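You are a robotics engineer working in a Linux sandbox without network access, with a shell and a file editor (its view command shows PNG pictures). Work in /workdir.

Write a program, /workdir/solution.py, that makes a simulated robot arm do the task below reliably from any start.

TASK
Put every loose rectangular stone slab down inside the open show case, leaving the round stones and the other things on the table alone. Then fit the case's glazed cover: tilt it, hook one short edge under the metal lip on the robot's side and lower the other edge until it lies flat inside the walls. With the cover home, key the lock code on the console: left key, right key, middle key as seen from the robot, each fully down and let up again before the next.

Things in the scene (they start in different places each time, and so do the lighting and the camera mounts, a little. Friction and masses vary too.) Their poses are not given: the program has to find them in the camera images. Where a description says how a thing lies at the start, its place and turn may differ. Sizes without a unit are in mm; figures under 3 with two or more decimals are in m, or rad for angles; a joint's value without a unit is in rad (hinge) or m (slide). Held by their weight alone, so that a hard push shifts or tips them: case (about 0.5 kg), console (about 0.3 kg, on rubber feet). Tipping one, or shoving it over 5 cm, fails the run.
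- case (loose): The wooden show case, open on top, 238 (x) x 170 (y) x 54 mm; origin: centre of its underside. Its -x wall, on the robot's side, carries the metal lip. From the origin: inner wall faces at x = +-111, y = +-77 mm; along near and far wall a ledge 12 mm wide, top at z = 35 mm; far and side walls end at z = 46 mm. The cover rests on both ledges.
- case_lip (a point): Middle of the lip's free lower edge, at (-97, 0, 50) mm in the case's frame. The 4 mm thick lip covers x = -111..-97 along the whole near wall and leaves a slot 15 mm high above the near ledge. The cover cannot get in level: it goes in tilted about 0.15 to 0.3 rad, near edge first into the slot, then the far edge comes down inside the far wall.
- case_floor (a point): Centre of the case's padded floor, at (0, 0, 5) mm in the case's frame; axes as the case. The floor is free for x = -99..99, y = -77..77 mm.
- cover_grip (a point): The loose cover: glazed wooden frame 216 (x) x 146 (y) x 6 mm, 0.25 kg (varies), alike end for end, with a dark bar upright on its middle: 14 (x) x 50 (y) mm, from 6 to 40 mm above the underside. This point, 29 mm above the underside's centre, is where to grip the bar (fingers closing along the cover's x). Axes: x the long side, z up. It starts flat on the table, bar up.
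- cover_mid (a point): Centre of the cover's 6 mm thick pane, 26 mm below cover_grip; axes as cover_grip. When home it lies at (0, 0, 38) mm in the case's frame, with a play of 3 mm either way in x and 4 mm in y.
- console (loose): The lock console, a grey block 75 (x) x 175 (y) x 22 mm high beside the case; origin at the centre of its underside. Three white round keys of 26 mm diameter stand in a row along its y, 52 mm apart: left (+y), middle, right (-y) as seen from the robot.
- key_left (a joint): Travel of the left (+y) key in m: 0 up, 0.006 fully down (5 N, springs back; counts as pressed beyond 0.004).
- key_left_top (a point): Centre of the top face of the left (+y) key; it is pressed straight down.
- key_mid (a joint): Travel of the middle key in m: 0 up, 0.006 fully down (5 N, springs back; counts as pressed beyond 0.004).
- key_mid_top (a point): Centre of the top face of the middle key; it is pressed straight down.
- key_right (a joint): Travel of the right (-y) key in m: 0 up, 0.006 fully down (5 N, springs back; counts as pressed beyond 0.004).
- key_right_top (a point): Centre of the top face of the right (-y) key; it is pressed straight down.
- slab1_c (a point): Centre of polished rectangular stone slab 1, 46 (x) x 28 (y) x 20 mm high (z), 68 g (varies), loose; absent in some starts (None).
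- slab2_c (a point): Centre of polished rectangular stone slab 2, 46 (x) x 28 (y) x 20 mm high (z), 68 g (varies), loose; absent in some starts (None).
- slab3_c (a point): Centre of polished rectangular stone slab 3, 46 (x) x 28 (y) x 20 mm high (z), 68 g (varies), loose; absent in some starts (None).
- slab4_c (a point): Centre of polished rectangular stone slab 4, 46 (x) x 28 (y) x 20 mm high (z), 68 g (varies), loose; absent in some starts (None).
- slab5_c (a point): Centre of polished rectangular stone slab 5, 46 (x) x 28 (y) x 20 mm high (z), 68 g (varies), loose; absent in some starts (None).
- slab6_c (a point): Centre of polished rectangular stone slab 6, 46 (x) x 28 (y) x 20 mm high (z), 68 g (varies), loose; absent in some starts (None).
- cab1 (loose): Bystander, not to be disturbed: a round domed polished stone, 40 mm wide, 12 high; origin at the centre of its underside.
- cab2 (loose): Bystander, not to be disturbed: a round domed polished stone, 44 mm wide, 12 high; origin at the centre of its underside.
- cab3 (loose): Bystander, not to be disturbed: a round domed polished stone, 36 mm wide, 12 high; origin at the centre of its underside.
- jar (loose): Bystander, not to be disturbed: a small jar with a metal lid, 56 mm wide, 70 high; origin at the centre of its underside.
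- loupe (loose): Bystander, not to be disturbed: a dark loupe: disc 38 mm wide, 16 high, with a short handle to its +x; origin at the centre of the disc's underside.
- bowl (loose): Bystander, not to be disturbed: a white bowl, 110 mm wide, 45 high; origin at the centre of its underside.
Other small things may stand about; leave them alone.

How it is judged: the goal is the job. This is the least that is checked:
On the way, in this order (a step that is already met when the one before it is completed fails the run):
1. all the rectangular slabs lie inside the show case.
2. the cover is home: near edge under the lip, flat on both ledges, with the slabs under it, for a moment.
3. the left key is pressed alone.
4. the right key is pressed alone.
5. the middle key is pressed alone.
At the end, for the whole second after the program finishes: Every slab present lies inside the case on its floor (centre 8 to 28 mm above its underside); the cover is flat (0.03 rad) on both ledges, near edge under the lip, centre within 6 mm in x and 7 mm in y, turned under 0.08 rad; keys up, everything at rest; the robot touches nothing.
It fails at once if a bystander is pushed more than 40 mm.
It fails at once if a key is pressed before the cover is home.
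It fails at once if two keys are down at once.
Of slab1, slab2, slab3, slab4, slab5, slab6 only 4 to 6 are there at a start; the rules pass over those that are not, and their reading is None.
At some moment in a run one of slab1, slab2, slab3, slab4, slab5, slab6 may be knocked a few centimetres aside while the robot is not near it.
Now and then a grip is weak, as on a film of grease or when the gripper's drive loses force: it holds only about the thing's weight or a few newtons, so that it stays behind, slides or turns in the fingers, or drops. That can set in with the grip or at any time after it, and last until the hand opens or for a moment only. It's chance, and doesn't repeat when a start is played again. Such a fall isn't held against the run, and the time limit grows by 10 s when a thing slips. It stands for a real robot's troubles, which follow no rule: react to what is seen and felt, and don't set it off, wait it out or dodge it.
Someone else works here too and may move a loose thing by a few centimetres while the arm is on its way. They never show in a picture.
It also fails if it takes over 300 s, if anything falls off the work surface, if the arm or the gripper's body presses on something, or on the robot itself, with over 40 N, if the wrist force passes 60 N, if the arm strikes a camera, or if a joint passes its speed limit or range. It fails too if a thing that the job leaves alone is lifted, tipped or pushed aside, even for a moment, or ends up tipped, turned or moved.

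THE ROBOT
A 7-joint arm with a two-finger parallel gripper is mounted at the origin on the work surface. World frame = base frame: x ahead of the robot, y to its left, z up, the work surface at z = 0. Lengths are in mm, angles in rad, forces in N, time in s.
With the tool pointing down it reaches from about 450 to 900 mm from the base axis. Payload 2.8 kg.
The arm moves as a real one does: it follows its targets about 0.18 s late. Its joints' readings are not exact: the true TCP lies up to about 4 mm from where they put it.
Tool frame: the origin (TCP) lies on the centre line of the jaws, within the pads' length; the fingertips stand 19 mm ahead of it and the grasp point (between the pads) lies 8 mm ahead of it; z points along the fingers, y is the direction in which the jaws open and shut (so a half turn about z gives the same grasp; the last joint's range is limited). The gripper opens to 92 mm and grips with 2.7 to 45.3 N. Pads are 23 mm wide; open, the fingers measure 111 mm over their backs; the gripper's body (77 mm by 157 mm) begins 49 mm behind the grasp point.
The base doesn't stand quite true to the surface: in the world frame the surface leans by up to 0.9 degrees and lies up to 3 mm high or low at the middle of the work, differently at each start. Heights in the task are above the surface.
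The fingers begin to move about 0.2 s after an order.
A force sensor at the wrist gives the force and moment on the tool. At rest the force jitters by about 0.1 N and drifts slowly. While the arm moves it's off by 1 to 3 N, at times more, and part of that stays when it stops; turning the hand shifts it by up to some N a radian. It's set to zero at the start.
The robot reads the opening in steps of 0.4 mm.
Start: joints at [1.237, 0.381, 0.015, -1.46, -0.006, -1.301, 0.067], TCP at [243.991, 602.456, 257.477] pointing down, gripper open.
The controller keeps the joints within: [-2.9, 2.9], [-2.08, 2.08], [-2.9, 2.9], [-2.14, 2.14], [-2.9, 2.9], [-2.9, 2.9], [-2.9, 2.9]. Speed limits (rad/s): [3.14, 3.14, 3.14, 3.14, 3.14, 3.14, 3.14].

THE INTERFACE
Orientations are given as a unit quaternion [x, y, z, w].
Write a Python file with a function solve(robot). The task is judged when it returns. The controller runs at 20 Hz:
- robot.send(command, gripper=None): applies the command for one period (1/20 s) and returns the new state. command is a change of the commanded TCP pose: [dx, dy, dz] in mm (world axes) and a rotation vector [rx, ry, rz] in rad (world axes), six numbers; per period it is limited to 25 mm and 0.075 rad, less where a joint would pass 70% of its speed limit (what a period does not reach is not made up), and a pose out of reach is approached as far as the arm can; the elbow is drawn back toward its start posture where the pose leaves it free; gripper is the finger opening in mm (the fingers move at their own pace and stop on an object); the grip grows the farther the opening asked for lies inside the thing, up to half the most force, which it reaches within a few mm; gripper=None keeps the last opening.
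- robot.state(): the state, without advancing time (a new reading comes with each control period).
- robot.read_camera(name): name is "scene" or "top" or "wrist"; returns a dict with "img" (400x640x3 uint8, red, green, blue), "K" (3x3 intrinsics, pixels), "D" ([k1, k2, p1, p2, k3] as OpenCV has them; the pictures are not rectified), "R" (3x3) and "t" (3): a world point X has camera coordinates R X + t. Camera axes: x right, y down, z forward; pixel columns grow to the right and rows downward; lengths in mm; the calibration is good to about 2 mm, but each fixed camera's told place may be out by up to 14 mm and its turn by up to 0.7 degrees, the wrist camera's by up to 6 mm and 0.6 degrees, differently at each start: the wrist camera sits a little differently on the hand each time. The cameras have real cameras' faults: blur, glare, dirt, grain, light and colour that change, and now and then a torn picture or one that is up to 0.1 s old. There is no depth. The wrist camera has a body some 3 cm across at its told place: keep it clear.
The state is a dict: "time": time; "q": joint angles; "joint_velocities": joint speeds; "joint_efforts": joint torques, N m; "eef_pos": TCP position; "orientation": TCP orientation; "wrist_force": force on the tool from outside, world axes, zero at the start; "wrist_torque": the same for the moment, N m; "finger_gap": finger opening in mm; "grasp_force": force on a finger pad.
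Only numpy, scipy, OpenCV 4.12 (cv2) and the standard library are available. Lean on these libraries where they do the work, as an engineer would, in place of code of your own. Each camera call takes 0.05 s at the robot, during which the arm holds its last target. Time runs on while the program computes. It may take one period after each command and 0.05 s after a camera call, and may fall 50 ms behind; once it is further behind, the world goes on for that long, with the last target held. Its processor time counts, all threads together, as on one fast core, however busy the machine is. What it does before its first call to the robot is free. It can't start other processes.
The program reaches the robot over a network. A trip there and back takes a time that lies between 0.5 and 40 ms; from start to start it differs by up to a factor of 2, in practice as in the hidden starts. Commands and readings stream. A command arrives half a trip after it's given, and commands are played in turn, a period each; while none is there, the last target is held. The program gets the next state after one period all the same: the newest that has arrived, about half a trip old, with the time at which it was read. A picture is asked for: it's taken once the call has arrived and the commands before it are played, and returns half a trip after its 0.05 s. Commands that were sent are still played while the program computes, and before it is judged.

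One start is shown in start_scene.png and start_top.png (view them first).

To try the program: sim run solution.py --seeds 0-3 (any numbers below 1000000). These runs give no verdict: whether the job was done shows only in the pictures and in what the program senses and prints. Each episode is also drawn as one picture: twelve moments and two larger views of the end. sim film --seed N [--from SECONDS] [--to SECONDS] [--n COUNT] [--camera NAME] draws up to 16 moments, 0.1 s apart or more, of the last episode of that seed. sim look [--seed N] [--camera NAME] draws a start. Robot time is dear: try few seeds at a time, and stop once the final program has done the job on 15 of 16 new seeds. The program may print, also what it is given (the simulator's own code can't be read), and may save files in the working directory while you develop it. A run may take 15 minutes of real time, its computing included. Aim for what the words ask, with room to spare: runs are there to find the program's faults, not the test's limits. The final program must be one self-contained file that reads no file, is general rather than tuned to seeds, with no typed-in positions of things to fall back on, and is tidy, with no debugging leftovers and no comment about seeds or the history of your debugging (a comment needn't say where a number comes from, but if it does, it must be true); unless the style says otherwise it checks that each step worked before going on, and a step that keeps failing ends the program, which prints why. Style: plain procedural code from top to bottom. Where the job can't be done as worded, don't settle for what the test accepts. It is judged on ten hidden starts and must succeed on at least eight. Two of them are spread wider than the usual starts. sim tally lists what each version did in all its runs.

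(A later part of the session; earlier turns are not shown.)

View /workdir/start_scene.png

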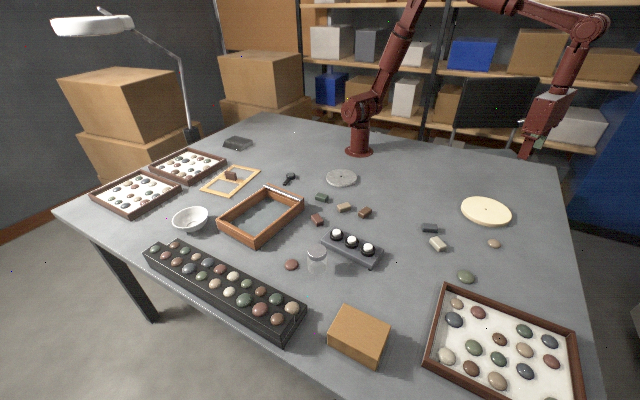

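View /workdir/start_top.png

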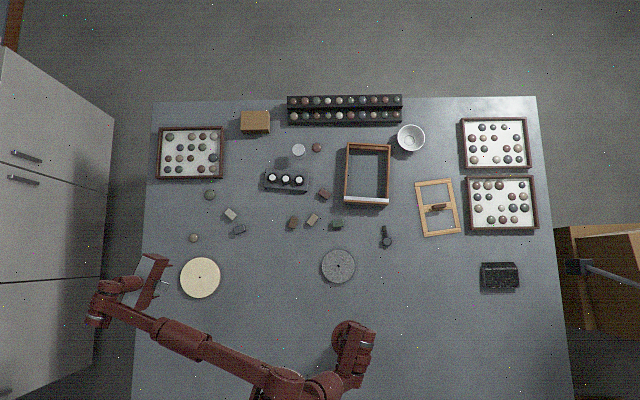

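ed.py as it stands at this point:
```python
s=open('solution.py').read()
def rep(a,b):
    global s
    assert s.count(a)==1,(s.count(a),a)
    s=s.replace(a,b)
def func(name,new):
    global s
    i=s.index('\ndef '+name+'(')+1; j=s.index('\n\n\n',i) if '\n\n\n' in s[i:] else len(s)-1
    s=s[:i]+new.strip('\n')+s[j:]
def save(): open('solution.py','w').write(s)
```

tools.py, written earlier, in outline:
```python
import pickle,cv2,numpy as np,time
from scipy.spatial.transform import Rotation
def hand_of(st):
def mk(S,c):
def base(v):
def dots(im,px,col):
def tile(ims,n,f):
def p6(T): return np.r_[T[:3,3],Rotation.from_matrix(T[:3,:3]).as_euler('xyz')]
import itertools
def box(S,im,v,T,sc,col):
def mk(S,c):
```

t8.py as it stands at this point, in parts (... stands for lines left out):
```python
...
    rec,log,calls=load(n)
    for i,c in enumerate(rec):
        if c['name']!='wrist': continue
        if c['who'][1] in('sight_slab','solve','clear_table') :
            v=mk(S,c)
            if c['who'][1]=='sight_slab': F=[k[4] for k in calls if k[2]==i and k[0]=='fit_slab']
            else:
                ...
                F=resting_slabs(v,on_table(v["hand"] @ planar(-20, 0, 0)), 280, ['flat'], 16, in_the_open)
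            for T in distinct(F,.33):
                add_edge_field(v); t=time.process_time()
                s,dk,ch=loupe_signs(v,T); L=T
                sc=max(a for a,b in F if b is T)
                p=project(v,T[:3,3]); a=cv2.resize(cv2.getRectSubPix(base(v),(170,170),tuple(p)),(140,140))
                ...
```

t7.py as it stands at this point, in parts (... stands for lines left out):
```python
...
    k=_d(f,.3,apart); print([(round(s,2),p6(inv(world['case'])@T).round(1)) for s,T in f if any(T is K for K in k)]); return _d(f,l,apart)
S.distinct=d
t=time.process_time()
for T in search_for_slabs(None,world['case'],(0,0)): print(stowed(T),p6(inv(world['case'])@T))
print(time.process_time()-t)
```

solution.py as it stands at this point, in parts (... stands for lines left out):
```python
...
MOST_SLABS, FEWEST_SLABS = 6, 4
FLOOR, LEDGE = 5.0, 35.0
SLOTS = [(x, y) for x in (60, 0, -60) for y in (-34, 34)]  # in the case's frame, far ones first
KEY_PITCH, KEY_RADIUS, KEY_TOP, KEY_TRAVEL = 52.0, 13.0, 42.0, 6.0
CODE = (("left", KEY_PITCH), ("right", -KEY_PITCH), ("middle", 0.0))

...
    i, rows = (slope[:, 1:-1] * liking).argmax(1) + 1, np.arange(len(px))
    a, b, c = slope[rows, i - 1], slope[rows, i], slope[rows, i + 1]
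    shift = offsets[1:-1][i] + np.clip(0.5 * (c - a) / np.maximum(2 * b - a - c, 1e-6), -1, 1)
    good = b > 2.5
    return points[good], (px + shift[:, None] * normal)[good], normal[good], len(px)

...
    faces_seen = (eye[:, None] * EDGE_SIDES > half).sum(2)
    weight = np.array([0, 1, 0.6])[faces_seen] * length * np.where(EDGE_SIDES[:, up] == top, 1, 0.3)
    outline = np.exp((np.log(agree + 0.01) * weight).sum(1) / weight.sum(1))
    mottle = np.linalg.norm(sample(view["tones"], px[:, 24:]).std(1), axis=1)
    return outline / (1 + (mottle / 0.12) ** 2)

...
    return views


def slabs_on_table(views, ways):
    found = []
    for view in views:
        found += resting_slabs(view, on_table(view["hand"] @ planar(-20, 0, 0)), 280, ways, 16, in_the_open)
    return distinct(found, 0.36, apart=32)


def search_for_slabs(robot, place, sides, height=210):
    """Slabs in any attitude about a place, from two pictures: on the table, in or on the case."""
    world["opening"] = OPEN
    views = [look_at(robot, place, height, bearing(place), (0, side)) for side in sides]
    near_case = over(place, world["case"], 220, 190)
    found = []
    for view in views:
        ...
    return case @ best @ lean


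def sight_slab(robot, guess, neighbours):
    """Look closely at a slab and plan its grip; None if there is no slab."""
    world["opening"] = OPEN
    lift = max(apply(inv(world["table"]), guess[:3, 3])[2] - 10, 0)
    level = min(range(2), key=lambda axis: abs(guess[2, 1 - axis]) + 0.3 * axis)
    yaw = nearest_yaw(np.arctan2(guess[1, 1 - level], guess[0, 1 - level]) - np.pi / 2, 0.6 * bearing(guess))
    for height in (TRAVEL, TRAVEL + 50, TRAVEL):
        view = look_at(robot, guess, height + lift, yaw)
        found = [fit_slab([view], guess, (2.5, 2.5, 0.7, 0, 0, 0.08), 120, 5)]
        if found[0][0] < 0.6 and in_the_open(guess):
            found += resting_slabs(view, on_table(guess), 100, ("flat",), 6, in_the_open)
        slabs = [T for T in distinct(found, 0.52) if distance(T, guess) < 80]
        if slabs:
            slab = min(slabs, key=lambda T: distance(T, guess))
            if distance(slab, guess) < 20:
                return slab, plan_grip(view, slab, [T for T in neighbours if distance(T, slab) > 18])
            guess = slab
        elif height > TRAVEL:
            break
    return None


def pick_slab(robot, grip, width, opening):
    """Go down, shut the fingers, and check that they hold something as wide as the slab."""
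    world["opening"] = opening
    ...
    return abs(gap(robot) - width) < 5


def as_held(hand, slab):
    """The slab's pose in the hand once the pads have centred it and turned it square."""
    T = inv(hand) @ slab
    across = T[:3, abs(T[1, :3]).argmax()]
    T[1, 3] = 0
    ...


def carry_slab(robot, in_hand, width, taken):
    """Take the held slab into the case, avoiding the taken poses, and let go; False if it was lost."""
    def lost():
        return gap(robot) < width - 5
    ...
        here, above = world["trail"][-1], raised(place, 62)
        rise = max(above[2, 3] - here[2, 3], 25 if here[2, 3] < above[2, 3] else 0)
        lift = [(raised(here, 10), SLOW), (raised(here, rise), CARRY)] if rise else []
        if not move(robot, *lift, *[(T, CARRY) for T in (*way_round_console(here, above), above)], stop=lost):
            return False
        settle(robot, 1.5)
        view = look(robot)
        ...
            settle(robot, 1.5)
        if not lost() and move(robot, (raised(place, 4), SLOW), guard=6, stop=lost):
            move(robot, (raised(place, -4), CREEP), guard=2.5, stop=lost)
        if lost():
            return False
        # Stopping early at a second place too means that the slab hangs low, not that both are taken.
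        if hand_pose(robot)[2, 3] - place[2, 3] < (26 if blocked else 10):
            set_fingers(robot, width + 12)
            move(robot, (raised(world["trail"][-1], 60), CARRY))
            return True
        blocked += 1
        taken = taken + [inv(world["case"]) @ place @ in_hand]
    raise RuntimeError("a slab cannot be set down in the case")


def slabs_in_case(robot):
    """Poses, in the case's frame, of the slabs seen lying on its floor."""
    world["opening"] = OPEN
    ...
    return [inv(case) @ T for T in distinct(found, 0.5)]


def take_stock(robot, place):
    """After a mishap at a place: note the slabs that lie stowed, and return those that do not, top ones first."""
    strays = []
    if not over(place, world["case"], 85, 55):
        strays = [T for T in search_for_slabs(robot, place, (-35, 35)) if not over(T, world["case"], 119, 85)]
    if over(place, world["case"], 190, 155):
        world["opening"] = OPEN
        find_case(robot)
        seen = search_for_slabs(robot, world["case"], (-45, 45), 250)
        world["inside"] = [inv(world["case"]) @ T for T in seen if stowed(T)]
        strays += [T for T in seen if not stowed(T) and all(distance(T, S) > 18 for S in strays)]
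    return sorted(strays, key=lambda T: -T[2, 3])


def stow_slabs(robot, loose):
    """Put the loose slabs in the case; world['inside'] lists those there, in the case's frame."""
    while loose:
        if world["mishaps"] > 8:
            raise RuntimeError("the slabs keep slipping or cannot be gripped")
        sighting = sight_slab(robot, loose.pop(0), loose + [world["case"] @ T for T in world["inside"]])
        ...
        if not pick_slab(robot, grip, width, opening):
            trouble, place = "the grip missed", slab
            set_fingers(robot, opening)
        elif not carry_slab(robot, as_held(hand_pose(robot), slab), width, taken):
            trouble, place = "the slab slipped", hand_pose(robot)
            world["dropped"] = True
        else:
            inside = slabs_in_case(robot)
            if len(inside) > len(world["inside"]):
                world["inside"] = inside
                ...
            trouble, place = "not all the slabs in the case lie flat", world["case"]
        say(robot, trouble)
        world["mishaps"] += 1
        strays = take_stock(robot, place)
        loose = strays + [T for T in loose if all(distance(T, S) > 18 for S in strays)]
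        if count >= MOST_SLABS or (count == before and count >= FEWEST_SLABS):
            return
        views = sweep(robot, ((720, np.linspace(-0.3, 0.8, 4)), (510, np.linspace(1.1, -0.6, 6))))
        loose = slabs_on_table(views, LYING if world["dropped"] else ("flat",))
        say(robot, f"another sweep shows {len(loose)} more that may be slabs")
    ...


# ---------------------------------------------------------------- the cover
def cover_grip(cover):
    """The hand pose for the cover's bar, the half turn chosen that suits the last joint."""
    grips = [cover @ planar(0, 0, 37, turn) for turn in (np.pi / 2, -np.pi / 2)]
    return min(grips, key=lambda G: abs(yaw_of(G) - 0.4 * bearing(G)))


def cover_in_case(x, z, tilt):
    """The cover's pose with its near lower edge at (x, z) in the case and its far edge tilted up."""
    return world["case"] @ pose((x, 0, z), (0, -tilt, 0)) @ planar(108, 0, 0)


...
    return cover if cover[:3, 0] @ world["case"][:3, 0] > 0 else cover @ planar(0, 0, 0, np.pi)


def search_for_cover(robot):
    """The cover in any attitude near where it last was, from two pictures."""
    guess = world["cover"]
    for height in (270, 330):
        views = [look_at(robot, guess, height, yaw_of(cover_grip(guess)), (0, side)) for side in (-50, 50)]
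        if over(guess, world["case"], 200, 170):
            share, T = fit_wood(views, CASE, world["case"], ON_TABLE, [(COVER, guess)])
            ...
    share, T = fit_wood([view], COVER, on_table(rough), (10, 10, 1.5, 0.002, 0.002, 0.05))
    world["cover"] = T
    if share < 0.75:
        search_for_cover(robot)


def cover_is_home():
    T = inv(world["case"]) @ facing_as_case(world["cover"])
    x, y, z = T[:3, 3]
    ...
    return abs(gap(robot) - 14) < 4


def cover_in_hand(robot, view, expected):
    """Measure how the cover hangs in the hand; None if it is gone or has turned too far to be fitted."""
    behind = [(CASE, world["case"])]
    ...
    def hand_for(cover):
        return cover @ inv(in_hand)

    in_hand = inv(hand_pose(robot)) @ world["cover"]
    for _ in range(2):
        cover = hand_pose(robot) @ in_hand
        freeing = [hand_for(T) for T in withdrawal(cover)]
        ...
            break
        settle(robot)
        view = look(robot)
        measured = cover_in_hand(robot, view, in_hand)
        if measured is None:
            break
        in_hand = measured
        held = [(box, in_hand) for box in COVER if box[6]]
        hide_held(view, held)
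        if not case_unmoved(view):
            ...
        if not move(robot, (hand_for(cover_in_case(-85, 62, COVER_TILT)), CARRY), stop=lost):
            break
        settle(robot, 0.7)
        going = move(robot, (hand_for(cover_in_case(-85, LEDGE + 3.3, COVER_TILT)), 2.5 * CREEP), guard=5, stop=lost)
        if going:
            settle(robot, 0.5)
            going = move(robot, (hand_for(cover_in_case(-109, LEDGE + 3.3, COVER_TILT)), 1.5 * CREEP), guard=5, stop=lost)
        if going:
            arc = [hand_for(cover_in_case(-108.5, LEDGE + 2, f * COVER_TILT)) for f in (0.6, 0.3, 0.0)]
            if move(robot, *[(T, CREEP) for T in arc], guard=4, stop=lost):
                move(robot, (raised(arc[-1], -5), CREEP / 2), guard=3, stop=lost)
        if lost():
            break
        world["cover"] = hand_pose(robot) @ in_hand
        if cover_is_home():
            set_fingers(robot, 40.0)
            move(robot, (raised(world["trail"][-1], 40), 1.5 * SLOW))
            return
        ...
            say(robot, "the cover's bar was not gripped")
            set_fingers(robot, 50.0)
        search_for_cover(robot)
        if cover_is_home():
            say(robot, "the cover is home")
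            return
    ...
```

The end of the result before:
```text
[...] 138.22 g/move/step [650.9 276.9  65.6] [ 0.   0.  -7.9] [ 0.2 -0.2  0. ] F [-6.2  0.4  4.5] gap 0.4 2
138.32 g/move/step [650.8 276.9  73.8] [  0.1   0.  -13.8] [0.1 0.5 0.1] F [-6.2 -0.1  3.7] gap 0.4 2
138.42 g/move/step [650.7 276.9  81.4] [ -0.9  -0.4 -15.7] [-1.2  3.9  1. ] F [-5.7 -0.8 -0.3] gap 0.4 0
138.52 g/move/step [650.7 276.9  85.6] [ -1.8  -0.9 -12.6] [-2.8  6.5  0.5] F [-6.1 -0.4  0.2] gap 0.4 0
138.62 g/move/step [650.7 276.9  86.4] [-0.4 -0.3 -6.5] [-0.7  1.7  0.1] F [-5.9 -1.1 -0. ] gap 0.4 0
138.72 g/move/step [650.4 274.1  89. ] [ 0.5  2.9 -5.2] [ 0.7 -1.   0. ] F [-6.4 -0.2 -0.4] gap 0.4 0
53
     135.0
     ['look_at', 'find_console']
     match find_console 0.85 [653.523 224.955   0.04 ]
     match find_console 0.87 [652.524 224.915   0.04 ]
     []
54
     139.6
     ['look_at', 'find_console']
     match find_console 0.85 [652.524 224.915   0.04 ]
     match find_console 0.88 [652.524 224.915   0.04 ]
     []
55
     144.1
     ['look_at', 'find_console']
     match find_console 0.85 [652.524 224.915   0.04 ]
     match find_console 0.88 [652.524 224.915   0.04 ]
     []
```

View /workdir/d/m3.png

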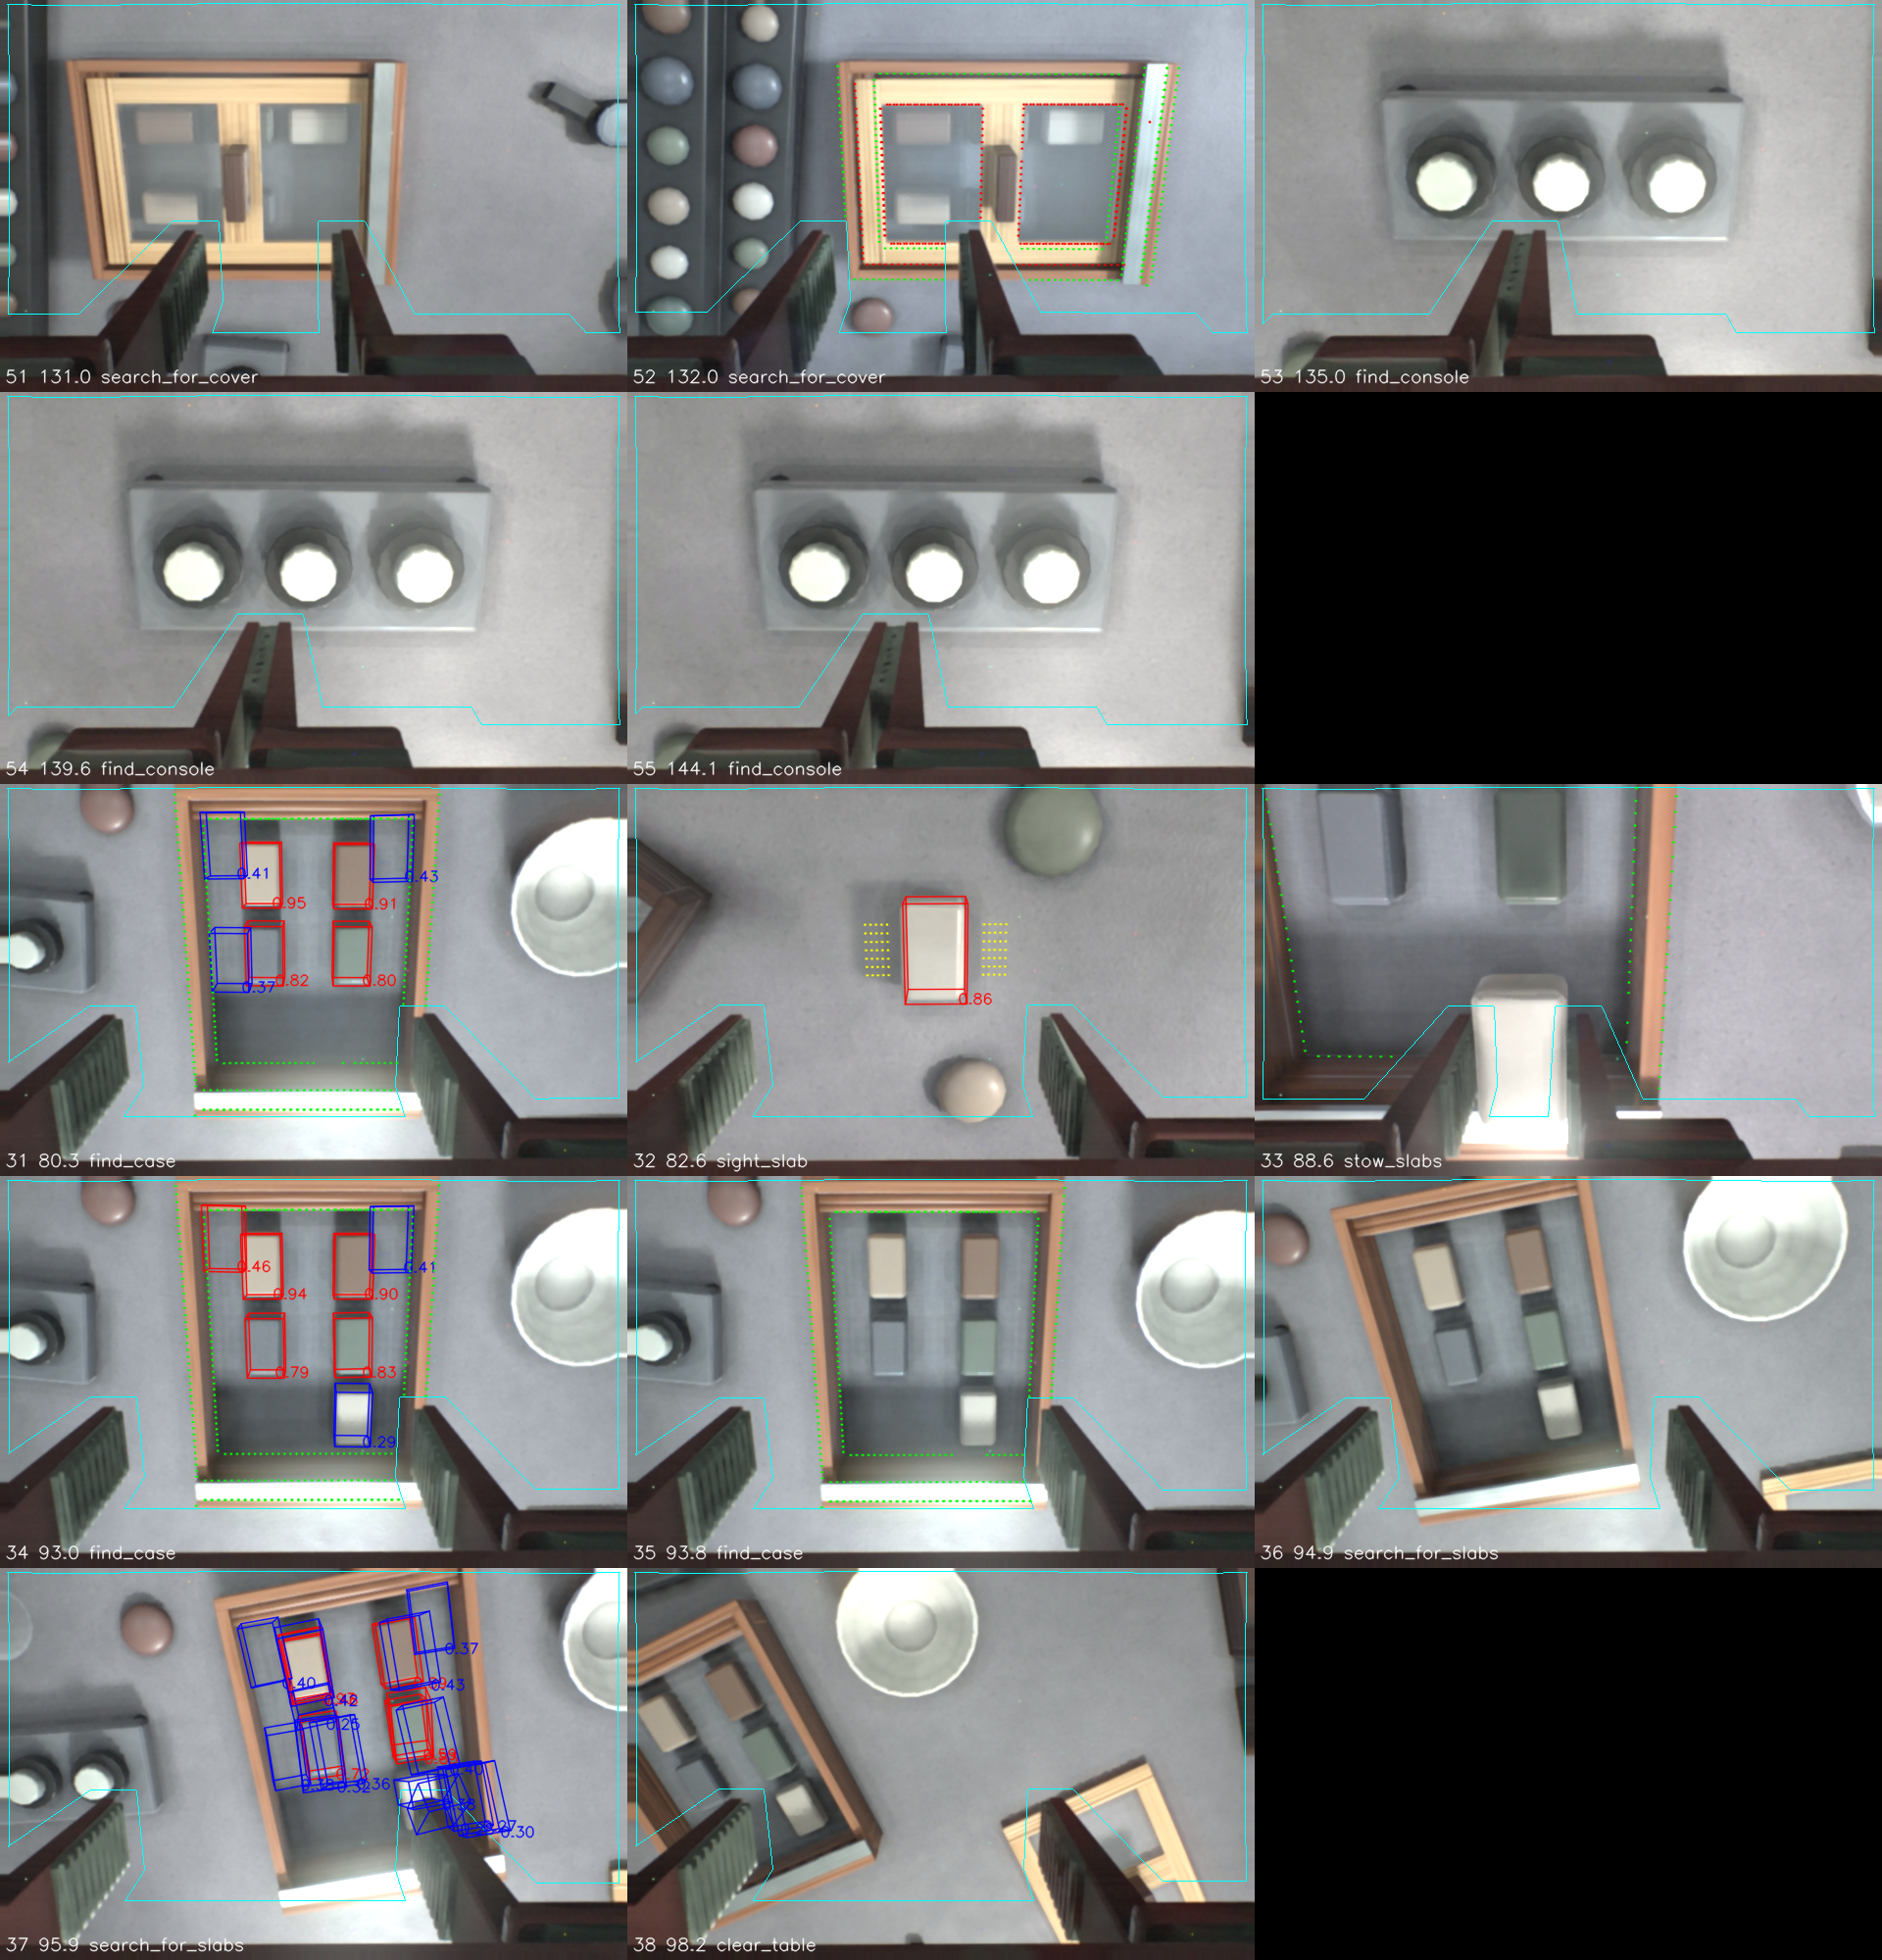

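```bash
cd /workdir; python3 - <<'E'
from ed import *
rep("52.0, 13.0, 42.0, 6.0","52.0, 13.0, 44.0, 6.0")
rep("good = b > 2.5","good = b > 1.8")
rep('''mottle = np.linalg.norm(sample(view["tones"], px[:, 24:]).std(1), axis=1)''','''mottle = np.linalg.norm(sample(view["tones"], px[:, 24:]).std(1) * (0.4, 1, 1), axis=1)  # shadows may cross it''')
func('loupe_signs','''
def is_loupe(view, score, T):
    """Whether a would-be slab is the loupe's handle: dark, colourless and joined to a disc."""
    a = np.arange(24) * np.pi / 12
    ring = np.c_[np.cos(a), np.sin(a), 0 * a]
    top = np.median(sample(view["tones"], project(view, apply(on_table(T, 18), 5 * ring))), axis=0)
    around = np.median(sample(view["tones"], project(view, apply(on_table(T), 45 * ring))), axis=0)
    if score > 0.78 or top[0] - around[0] > -0.3 or np.hypot(*(top - around)[1:]) > 0.25:
        return False
    grid = np.mgrid[-52:53:2, -52:53:2, 0:1].reshape(3, -1).T
    centres = grid[abs(np.hypot(grid[:, 0], grid[:, 1]) - 39) < 13]
    px = project(view, apply(on_table(T, 14), centres[:, None] + 18.5 * ring))
    outward = px - px.mean(1, keepdims=True)
    twice = 2 * np.arctan2(outward[..., 1], outward[..., 0])
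    field = sample(view["edges"], px)
    return (field[..., 0] * np.cos(twice) + field[..., 1] * np.sin(twice)).mean(1).max() > 0.55


def without_loupe(view, found):
    return [(score, T) for score, T in found if score > 0.3 and not is_loupe(view, score, T)]


def collides(slab, box, T):
    """Whether a slab at this pose would reach well into a box."""
    core = np.array(list(itertools.product((-1, -0.5, 0, 0.5, 1), (-1, 0, 1), (-1, 0, 1)))) * (SLAB / 2 - 3.5)
    p = apply(inv(T) @ slab, core)
    return ((p > box[0:6:2]) & (p < box[1:6:2])).all(1).any()
''')
func('distinct','''
def distinct(found, least):
    """Of (score, pose) pairs scoring over least, the best that can all be there together, best first."""
    kept = []
    for score, T in sorted(found, key=lambda f: -f[0]):
        if score > least and not any(collides(T, SLAB_BOX, K) for K in kept):
            kept.append(T)
    return kept
''')
func('slabs_on_table','''
def slabs_on_table(views, ways):
    found = []
    for view in views:
        ground = on_table(view["hand"] @ planar(-20, 0, 0))
        found += without_loupe(view, resting_slabs(view, ground, 280, ways, 16, in_the_open))
    slabs = []
    for T in distinct(found, 0.4):
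        if all(distance(T, K) > 30 for K in slabs):  # anything nearer is likely its shadow
            slabs.append(T)
    return slabs
''')
func('search_for_slabs','''
def search_for_slabs(views, place, known=()):
    """Slabs in any attitude about a place, from two pictures: on the table, in or on the case."""
    case = world["case"]
    near_case = over(place, case, 220, 190)

    def possible(T):
        things = [(box, case) for box in CASE] + [(box, world["cover"]) for box in COVER]
        on_cover = over(T, world["cover"], 108, 73)
        return not on_cover and not any(collides(T, *thing) for thing in things)

    def guesses(z, way, count):
        return [T for v in views for T in slab_guesses(v, on_table(place, z), 150, LYING[way], count) if possible(T)]

    found = [fit_slab(views, T, (2, 2, 0.5, 0, 0, 0.05)) for T in known]
    for z, way in itertools.product((0, FLOOR) if near_case else (0,), LYING):
        found += [fit_slab(views, T, (2, 2, 0.5, 0, 0, 0.1)) for T in guesses(z, way, 12 if way == "flat" else 6)
                  if over(T, case, 99, 77) == bool(z)]
    sure = distinct(found, 0.7)
    for z in (8, FLOOR + 20, 50) if near_case else (8,):
        for T in guesses(z, "flat", 10):
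            if all(distance(on_table(T), on_table(K)) > 14 for K in sure):
                for spread in ((2, 2, 2, 0.02, 0.02, 0.1), (3, 3, 6, 0.3, 0.3, 0.15)):
                    score, fit = fit_slab(views, T, spread, 144, 6)
                    found.append((0.85 * score, fit))  # more freedom fits anything a little better
    return distinct([f for f in without_loupe(views[0], found) if possible(f[1])], 0.5)
''')
func('sight_slab','''
def sight_slab(robot, guess, neighbours):
    """Look closely at a slab and plan its grip; None if there is no slab."""
    world["opening"] = OPEN
    lift = max(apply(inv(world["table"]), guess[:3, 3])[2] - 10, 0)
    across = guess[:3, np.argmin(abs(guess[2, :3]) + 0.005 * SLAB)]
    yaw = nearest_yaw(np.arctan2(across[1], across[0]) - np.pi / 2, 0.6 * bearing(guess))
    askew = 0.06 if abs(guess[2, :3]).max() < 0.995 else 0.0
    for height in (TRAVEL, TRAVEL + 50, TRAVEL):
        view = look_at(robot, guess, height + lift, yaw)
        found = [fit_slab([view], guess, (2.5, 2.5, 0.7, askew, askew, 0.08), 120, 5)]
        if found[0][0] < 0.7 and in_the_open(guess):
            found += resting_slabs(view, on_table(guess), 100, ("flat",), 6, in_the_open)
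        slabs = [T for T in distinct(without_loupe(view, found), 0.55) if distance(T, guess) < 80]
        if slabs:
            slab = min(slabs, key=lambda T: distance(T, guess))
            if distance(slab, guess) < 25:
                return slab, plan_grip(view, slab, [T for T in neighbours if distance(T, slab) > 18])
            guess = slab
        elif height > TRAVEL:
            break
    return None
''')
func('slabs_in_case','''
def slabs_in_case(robot, expected):
    """Poses of the slabs seen lying on the case's floor; these and the expected ones are in its frame."""
    world["opening"] = OPEN
    view = find_case(robot)
    case = world["case"]
    found = resting_slabs(view, raised(case, FLOOR), 130, ("flat",), 16, lambda T: over(T, case, 90, 68))
    found = [f for f in found if f[0] > 0.62] + [fit_slab([view], case @ T, (2, 2, 0.5, 0, 0, 0.05)) for T in expected]
    slabs = distinct(found, 0.42)[:max(len(expected), len(distinct(found, 0.62)))]
    return [inv(case) @ T for T in slabs if stowed(T)]
''')
func('take_stock','''
def take_stock(robot, place):
    """After a mishap at a place: note the slabs that lie stowed, and return those that do not, top ones first."""
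    world["opening"] = OPEN
    strays = []
    if not over(place, world["case"], 85, 55):
        views = [look_at(robot, place, 220, bearing(place), (-20, side)) for side in (-35, 35)]
        strays = [T for T in search_for_slabs(views, place) if not over(T, world["case"], 119, 85)]
    if over(place, world["case"], 170, 135):
        find_case(robot)
        case = world["case"]
        crosswise = nearest_yaw(yaw_of(case) + np.pi / 2, bearing(case))
        views = [look_at(robot, case, 260, crosswise, (-35, side)) for side in (-55, 55)]
        seen = search_for_slabs(views, case, [case @ T for T in world["inside"]])
        world["inside"] = [inv(case) @ T for T in seen if stowed(T)]
        strays += [T for T in seen if not stowed(T) and all(distance(T, S) > 18 for S in strays)]
    return sorted(strays, key=lambda T: -T[2, 3])
''')
rep('''avoiding the taken poses, and let go; False if it was lost."""''','''avoiding the taken poses, and let go.

    Returns where it was let go, None if it was lost; that and the taken poses are in the case's frame.
    """''')
rep('''above)], stop=lost):
            return False''','''above)], stop=lost):
            return None''')
rep('''        if lost():
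            return False
''','''        if lost():
            return None
''')
rep('''            set_fingers(robot, width + 12)
            move(robot, (raised(world["trail"][-1], 60), CARRY))
            return True''','''            slab = inv(world["case"]) @ hand_pose(robot) @ in_hand
            set_fingers(robot, width + 12)
            move(robot, (raised(world["trail"][-1], 60), CARRY))
            return slab''')
rep('''        elif not carry_slab(robot, as_held(hand_pose(robot), slab), width, taken):''','''        elif (placed := carry_slab(robot, as_held(hand_pose(robot), slab), width, taken)) is None:''')
rep("inside = slabs_in_case(robot)","inside = slabs_in_case(robot, world[\"inside\"] + [placed])")

func('cover_grip','''
def cover_grip(cover):
    """The hand pose for the cover's bar: of the two, the nearer one that suits the last joint."""
    def effort(grip):
        awkward = abs(yaw_of(grip) - bearing(grip)) > 2.1 or abs(yaw_of(grip)) > 2.4
        return abs(yaw_of(grip) - yaw_of(world["trail"][-1])) + 10 * awkward

    return min((cover @ planar(0, 0, 37, turn) for turn in (np.pi / 2, -np.pi / 2)), key=effort)
''')
rep('''    guess = world["cover"]
    for height in (270, 330):
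        views = [look_at(robot, guess, height, yaw_of(cover_grip(guess)), (0, side)) for side in (-50, 50)]''','''    guess = world["cover"]
    for height in (250, 330):
        views = [look_at(robot, guess, height, yaw_of(cover_grip(guess)), (-15, side)) for side in (-50, 50)]''')
func('cover_is_home','''
def near_home(cover, slack):
    """Whether a cover pose is within the case's play, give or take slack millimetres."""
    T = inv(world["case"]) @ facing_as_case(cover)
    x, y, z = T[:3, 3]
    return abs(x) < 3 + slack and abs(y) < 4 + slack and abs(z - LEDGE) < 1.5 + slack and tilt_of(T) < 0.02 * slack


def cover_is_home(robot):
    """The cover must be seen inside the walls, and its bar be felt at the height the ledges give it."""
    if not near_home(world["cover"], 3.5):
        return False
    world["opening"] = 0.0
    bar = on_table(world["cover"], LEDGE + 40 + TIP, yaw_of(world["case"]))
    travel(robot, raised(bar, 35))
    if move(robot, (raised(bar, 10), SLOW), guard=6):
        move(robot, (raised(bar, -5), CREEP), guard=3)
    error = hand_pose(robot)[2, 3] - bar[2, 3]
    move(robot, (raised(bar, 35), CARRY))
    return abs(error) < 2.8
''')
func('cover_in_hand','''
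def cover_in_hand(view, expected):
    """How the cover hangs in the hand: as expected, unless the picture shows that it has shifted."""
    start, behind = view["hand"] @ expected, [(CASE, world["case"])]
    share, T = fit_wood([view], COVER, start, (1, 1, 2, 0.01, 0.01, 0.01), behind, (9, 5, 3))
    if share < 0.8:
        wide_share, wide = fit_wood([view], COVER, start, (3, 3, 6, 0.08, 0.08, 0.03), behind, (30, 16, 9, 5, 3))
        if wide_share > share + 0.15:
            share, T = wide_share, wide
    if share < 0.45:
        return expected
    change = difference(start, T)
    small = np.linalg.norm(change[:3]) < 4 and np.linalg.norm(change[3:]) < 0.04
    return inv(view["hand"]) @ nudged(start, change * (0.5 * share if small else 1))
''')
rep('''        measured = cover_in_hand(robot, view, in_hand)
        if measured is None:
            break
        in_hand = measured
''','''        in_hand = cover_in_hand(view, in_hand)
        if lost() or tilt_of(in_hand) > 0.15:
            break
''')
rep('''    in_hand = inv(hand_pose(robot)) @ world["cover"]
    for _ in range(2):''','''    in_hand = as_held(hand_pose(robot), world["cover"])
    for entry in (LEDGE + 3.5, LEDGE + 2.5):''')
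s_=__import__('ed'); s_.s=s_.s.replace("LEDGE + 3.3","entry")
rep('''def as_held(hand, slab):
    """The slab's pose in the hand once the pads have centred it and turned it square."""
    T = inv(hand) @ slab''','''def as_held(hand, thing):
    """A thing's pose in the hand once the pads have centred it and turned it square."""
    T = inv(hand) @ thing''')
rep('''        if cover_is_home():
            set_fingers''','''        if near_home(world["cover"], 2):
            set_fingers''')
rep("        if cover_is_home():\n","        if cover_is_home(robot):\n")
rep('''        search_for_cover(robot)
        if cover_is''','''        search_for_cover(robot)
        if cover_is''')
save()
E
cat > t7.py <<'E'
import solution as S,sys
from solution import *
from tools import *
rec,log,calls=load(sys.argv[1]); a=int(sys.argv[2])
V=[mk(S,rec[a]),mk(S,rec[a+1])]
_d=S.distinct
def d(f,l):
    k=_d(f,.3); print([(round(float(s),2),p6(inv(world['case'])@T).round(1)) for s,T in f if any(T is K for K in k)]); return _d(f,l)
S.distinct=d
t=time.process_time()
for T in search_for_slabs(V,world['case']): print(stowed(T),p6(inv(world['case'])@T))
print(time.process_time()-t)
E
cat > t8.py <<'E'
import solution as S,sys
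from solution import *
from tools import *
res=[]
for n in sys.argv[1:]:
    rec,log,calls=load(n); sc=[];cs=[]
    W=rec[20]['world']
    for i,c in enumerate(rec):
        if c['name']!='wrist': continue
        v=mk(S,c); F=[]
        if c['who'][1]=='sight_slab': F=[fit_slab([v],k[4][1],(1,1,.5,0,0,.03)) for k in calls if k[2]==i and k[0]=='fit_slab']
        elif c['who'][1] in('solve','clear_table'):
            if i<12: S.world.update(W)
            F=resting_slabs(v,on_table(v["hand"] @ planar(-20, 0, 0)), 280, ['flat'], 16, in_the_open)
        elif c['who'][1]=='find_case' and c['state']['finger_gap']>80:
            case=world['case']; G=resting_slabs(v, raised(case, FLOOR), 130, ("flat",), 16, lambda T: over(T, case, 90, 68))
            cs.append([round(float(max(a for a,b in G if b is T)),2) for T in distinct(G,.3)])
        for T in distinct(F,.36):
            s=max(a for a,b in F if b is T); L=is_loupe(v,s,T)
            p=project(v,T[:3,3]); a=cv2.resize(cv2.getRectSubPix(base(v),(170,170),tuple(p)),(140,140))
            cv2.putText(a,'%s/%d %.2f %s'%(n,i,s,'L' if L else ''),(2,12),0,.45,(0,0,255),1,cv2.LINE_AA); res.append((s,a))
    print(n,cs)
res.sort(key=lambda r:r[0]); tile([a for _,a in res[:84]],14,'d/m.png')
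E
python3 t7.py 1 36; python3 t7.py 3 21; python3 t8.py 0 1 2 3
```

View /workdir/d/m.png

```text
[(0.89, array([ 58.8, -33.6,  14.1,   0. ,  -0. ,   0. ])), (0.81, array([ -0.4, -32.6,  15.1,   0. ,  -0. ,   0. ])), (0.93, array([59.6, 33.9, 14.2,  0. , -0. , -0. ])), (0.69, array([-0.9, 33.1, 14.2,  0. , -0. , -0. ])), (0.34, array([-5.8, 58.3, 13.7,  0. , -0. , -0. ])), (0.4, array([75.7, 60.2, 15.7,  0. , -0. ,  0. ])), (0.33, array([-37.7, -35.1,  26.7,   0.5,   1.6,   0.5])), (0.3, array([92.8, 33.3, 26.5,  0.4,  1.6,  0.4]))]
[(0.89, array([ 58.8, -33.6,  14.1,   0. ,  -0. ,   0. ])), (0.81, array([ -0.4, -32.6,  15.1,   0. ,  -0. ,   0. ])), (0.93, array([59.6, 33.9, 14.2,  0. , -0. , -0. ])), (0.69, array([-0.9, 33.1, 14.2,  0. , -0. , -0. ])), (0.34, array([-5.8, 58.3, 13.7,  0. , -0. , -0. ])), (0.4, array([75.7, 60.2, 15.7,  0. , -0. ,  0. ])), (0.33, array([-37.7, -35.1,  26.7,   0.5,   1.6,   0.5])), (0.35, array([63.6, 23.2, 49.1,  0.2,  0. , -0. ])), (0.31, array([ 4.3, 21.8, 59. , -0.1,  0.3,  0. ])), (0.34, array([ 15.2, -39.6,  68.5,   0. ,  -0.3,  -0. ]))]
True [59.639 33.896 14.155  0.    -0.    -0.006]
True [ 58.812 -33.636  14.107   0.     -0.      0.007]
True [ -0.414 -32.596  15.074   0.     -0.      0.005]
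True [-0.907 33.12  14.246  0.    -0.    -0.021]
3.9438157169999997
[(0.44, array([-67.5, 150.9,   9.7,   0. ,  -0. ,   0.2]))]
[(0.44, array([-67.5, 150.9,   9.7,   0. ,  -0. ,   0.2])), (0.34, array([-57.4, 144.2,  30.7,  -0. ,  -0. ,   0.3])), (0.3, array([-44. , 134.9,  59.2,  -0.4,   0.2,   0.3]))]
3.0099582319999993
0 [[0.88, 0.46], [0.9, 0.89, 0.44, 0.42], [0.88, 0.88, 0.81, 0.47, 0.46], [0.91, 0.88, 0.88, 0.82, 0.44, 0.43, 0.31], [0.89, 0.88, 0.86, 0.84, 0.8, 0.45, 0.42], [0.89, 0.88, 0.87, 0.86, 0.86, 0.78, 0.44, 0.4, 0.39]]
1 [[0.9, 0.52, 0.33], [0.95, 0.89, 0.54, 0.51], [0.95, 0.91, 0.77, 0.61, 0.56], [0.95, 0.91, 0.78, 0.78, 0.56, 0.44, 0.41], [0.93, 0.91, 0.83, 0.79, 0.61, 0.57, 0.56, 0.42], [0.93, 0.9, 0.84, 0.77, 0.63, 0.52, 0.52, 0.42]]
2 [[0.89, 0.32, 0.3], [0.96, 0.87, 0.49], [0.96, 0.92, 0.88, 0.52, 0.48, 0.31], [0.96, 0.91, 0.87, 0.85, 0.5, 0.48], [0.96, 0.91, 0.89, 0.87, 0.87, 0.49, 0.48, 0.39]]
3 [[0.36], [0.4], [0.4], [0.38], [0.38], [0.37], [0.38], [0.43, 0.32], [0.38]]
```

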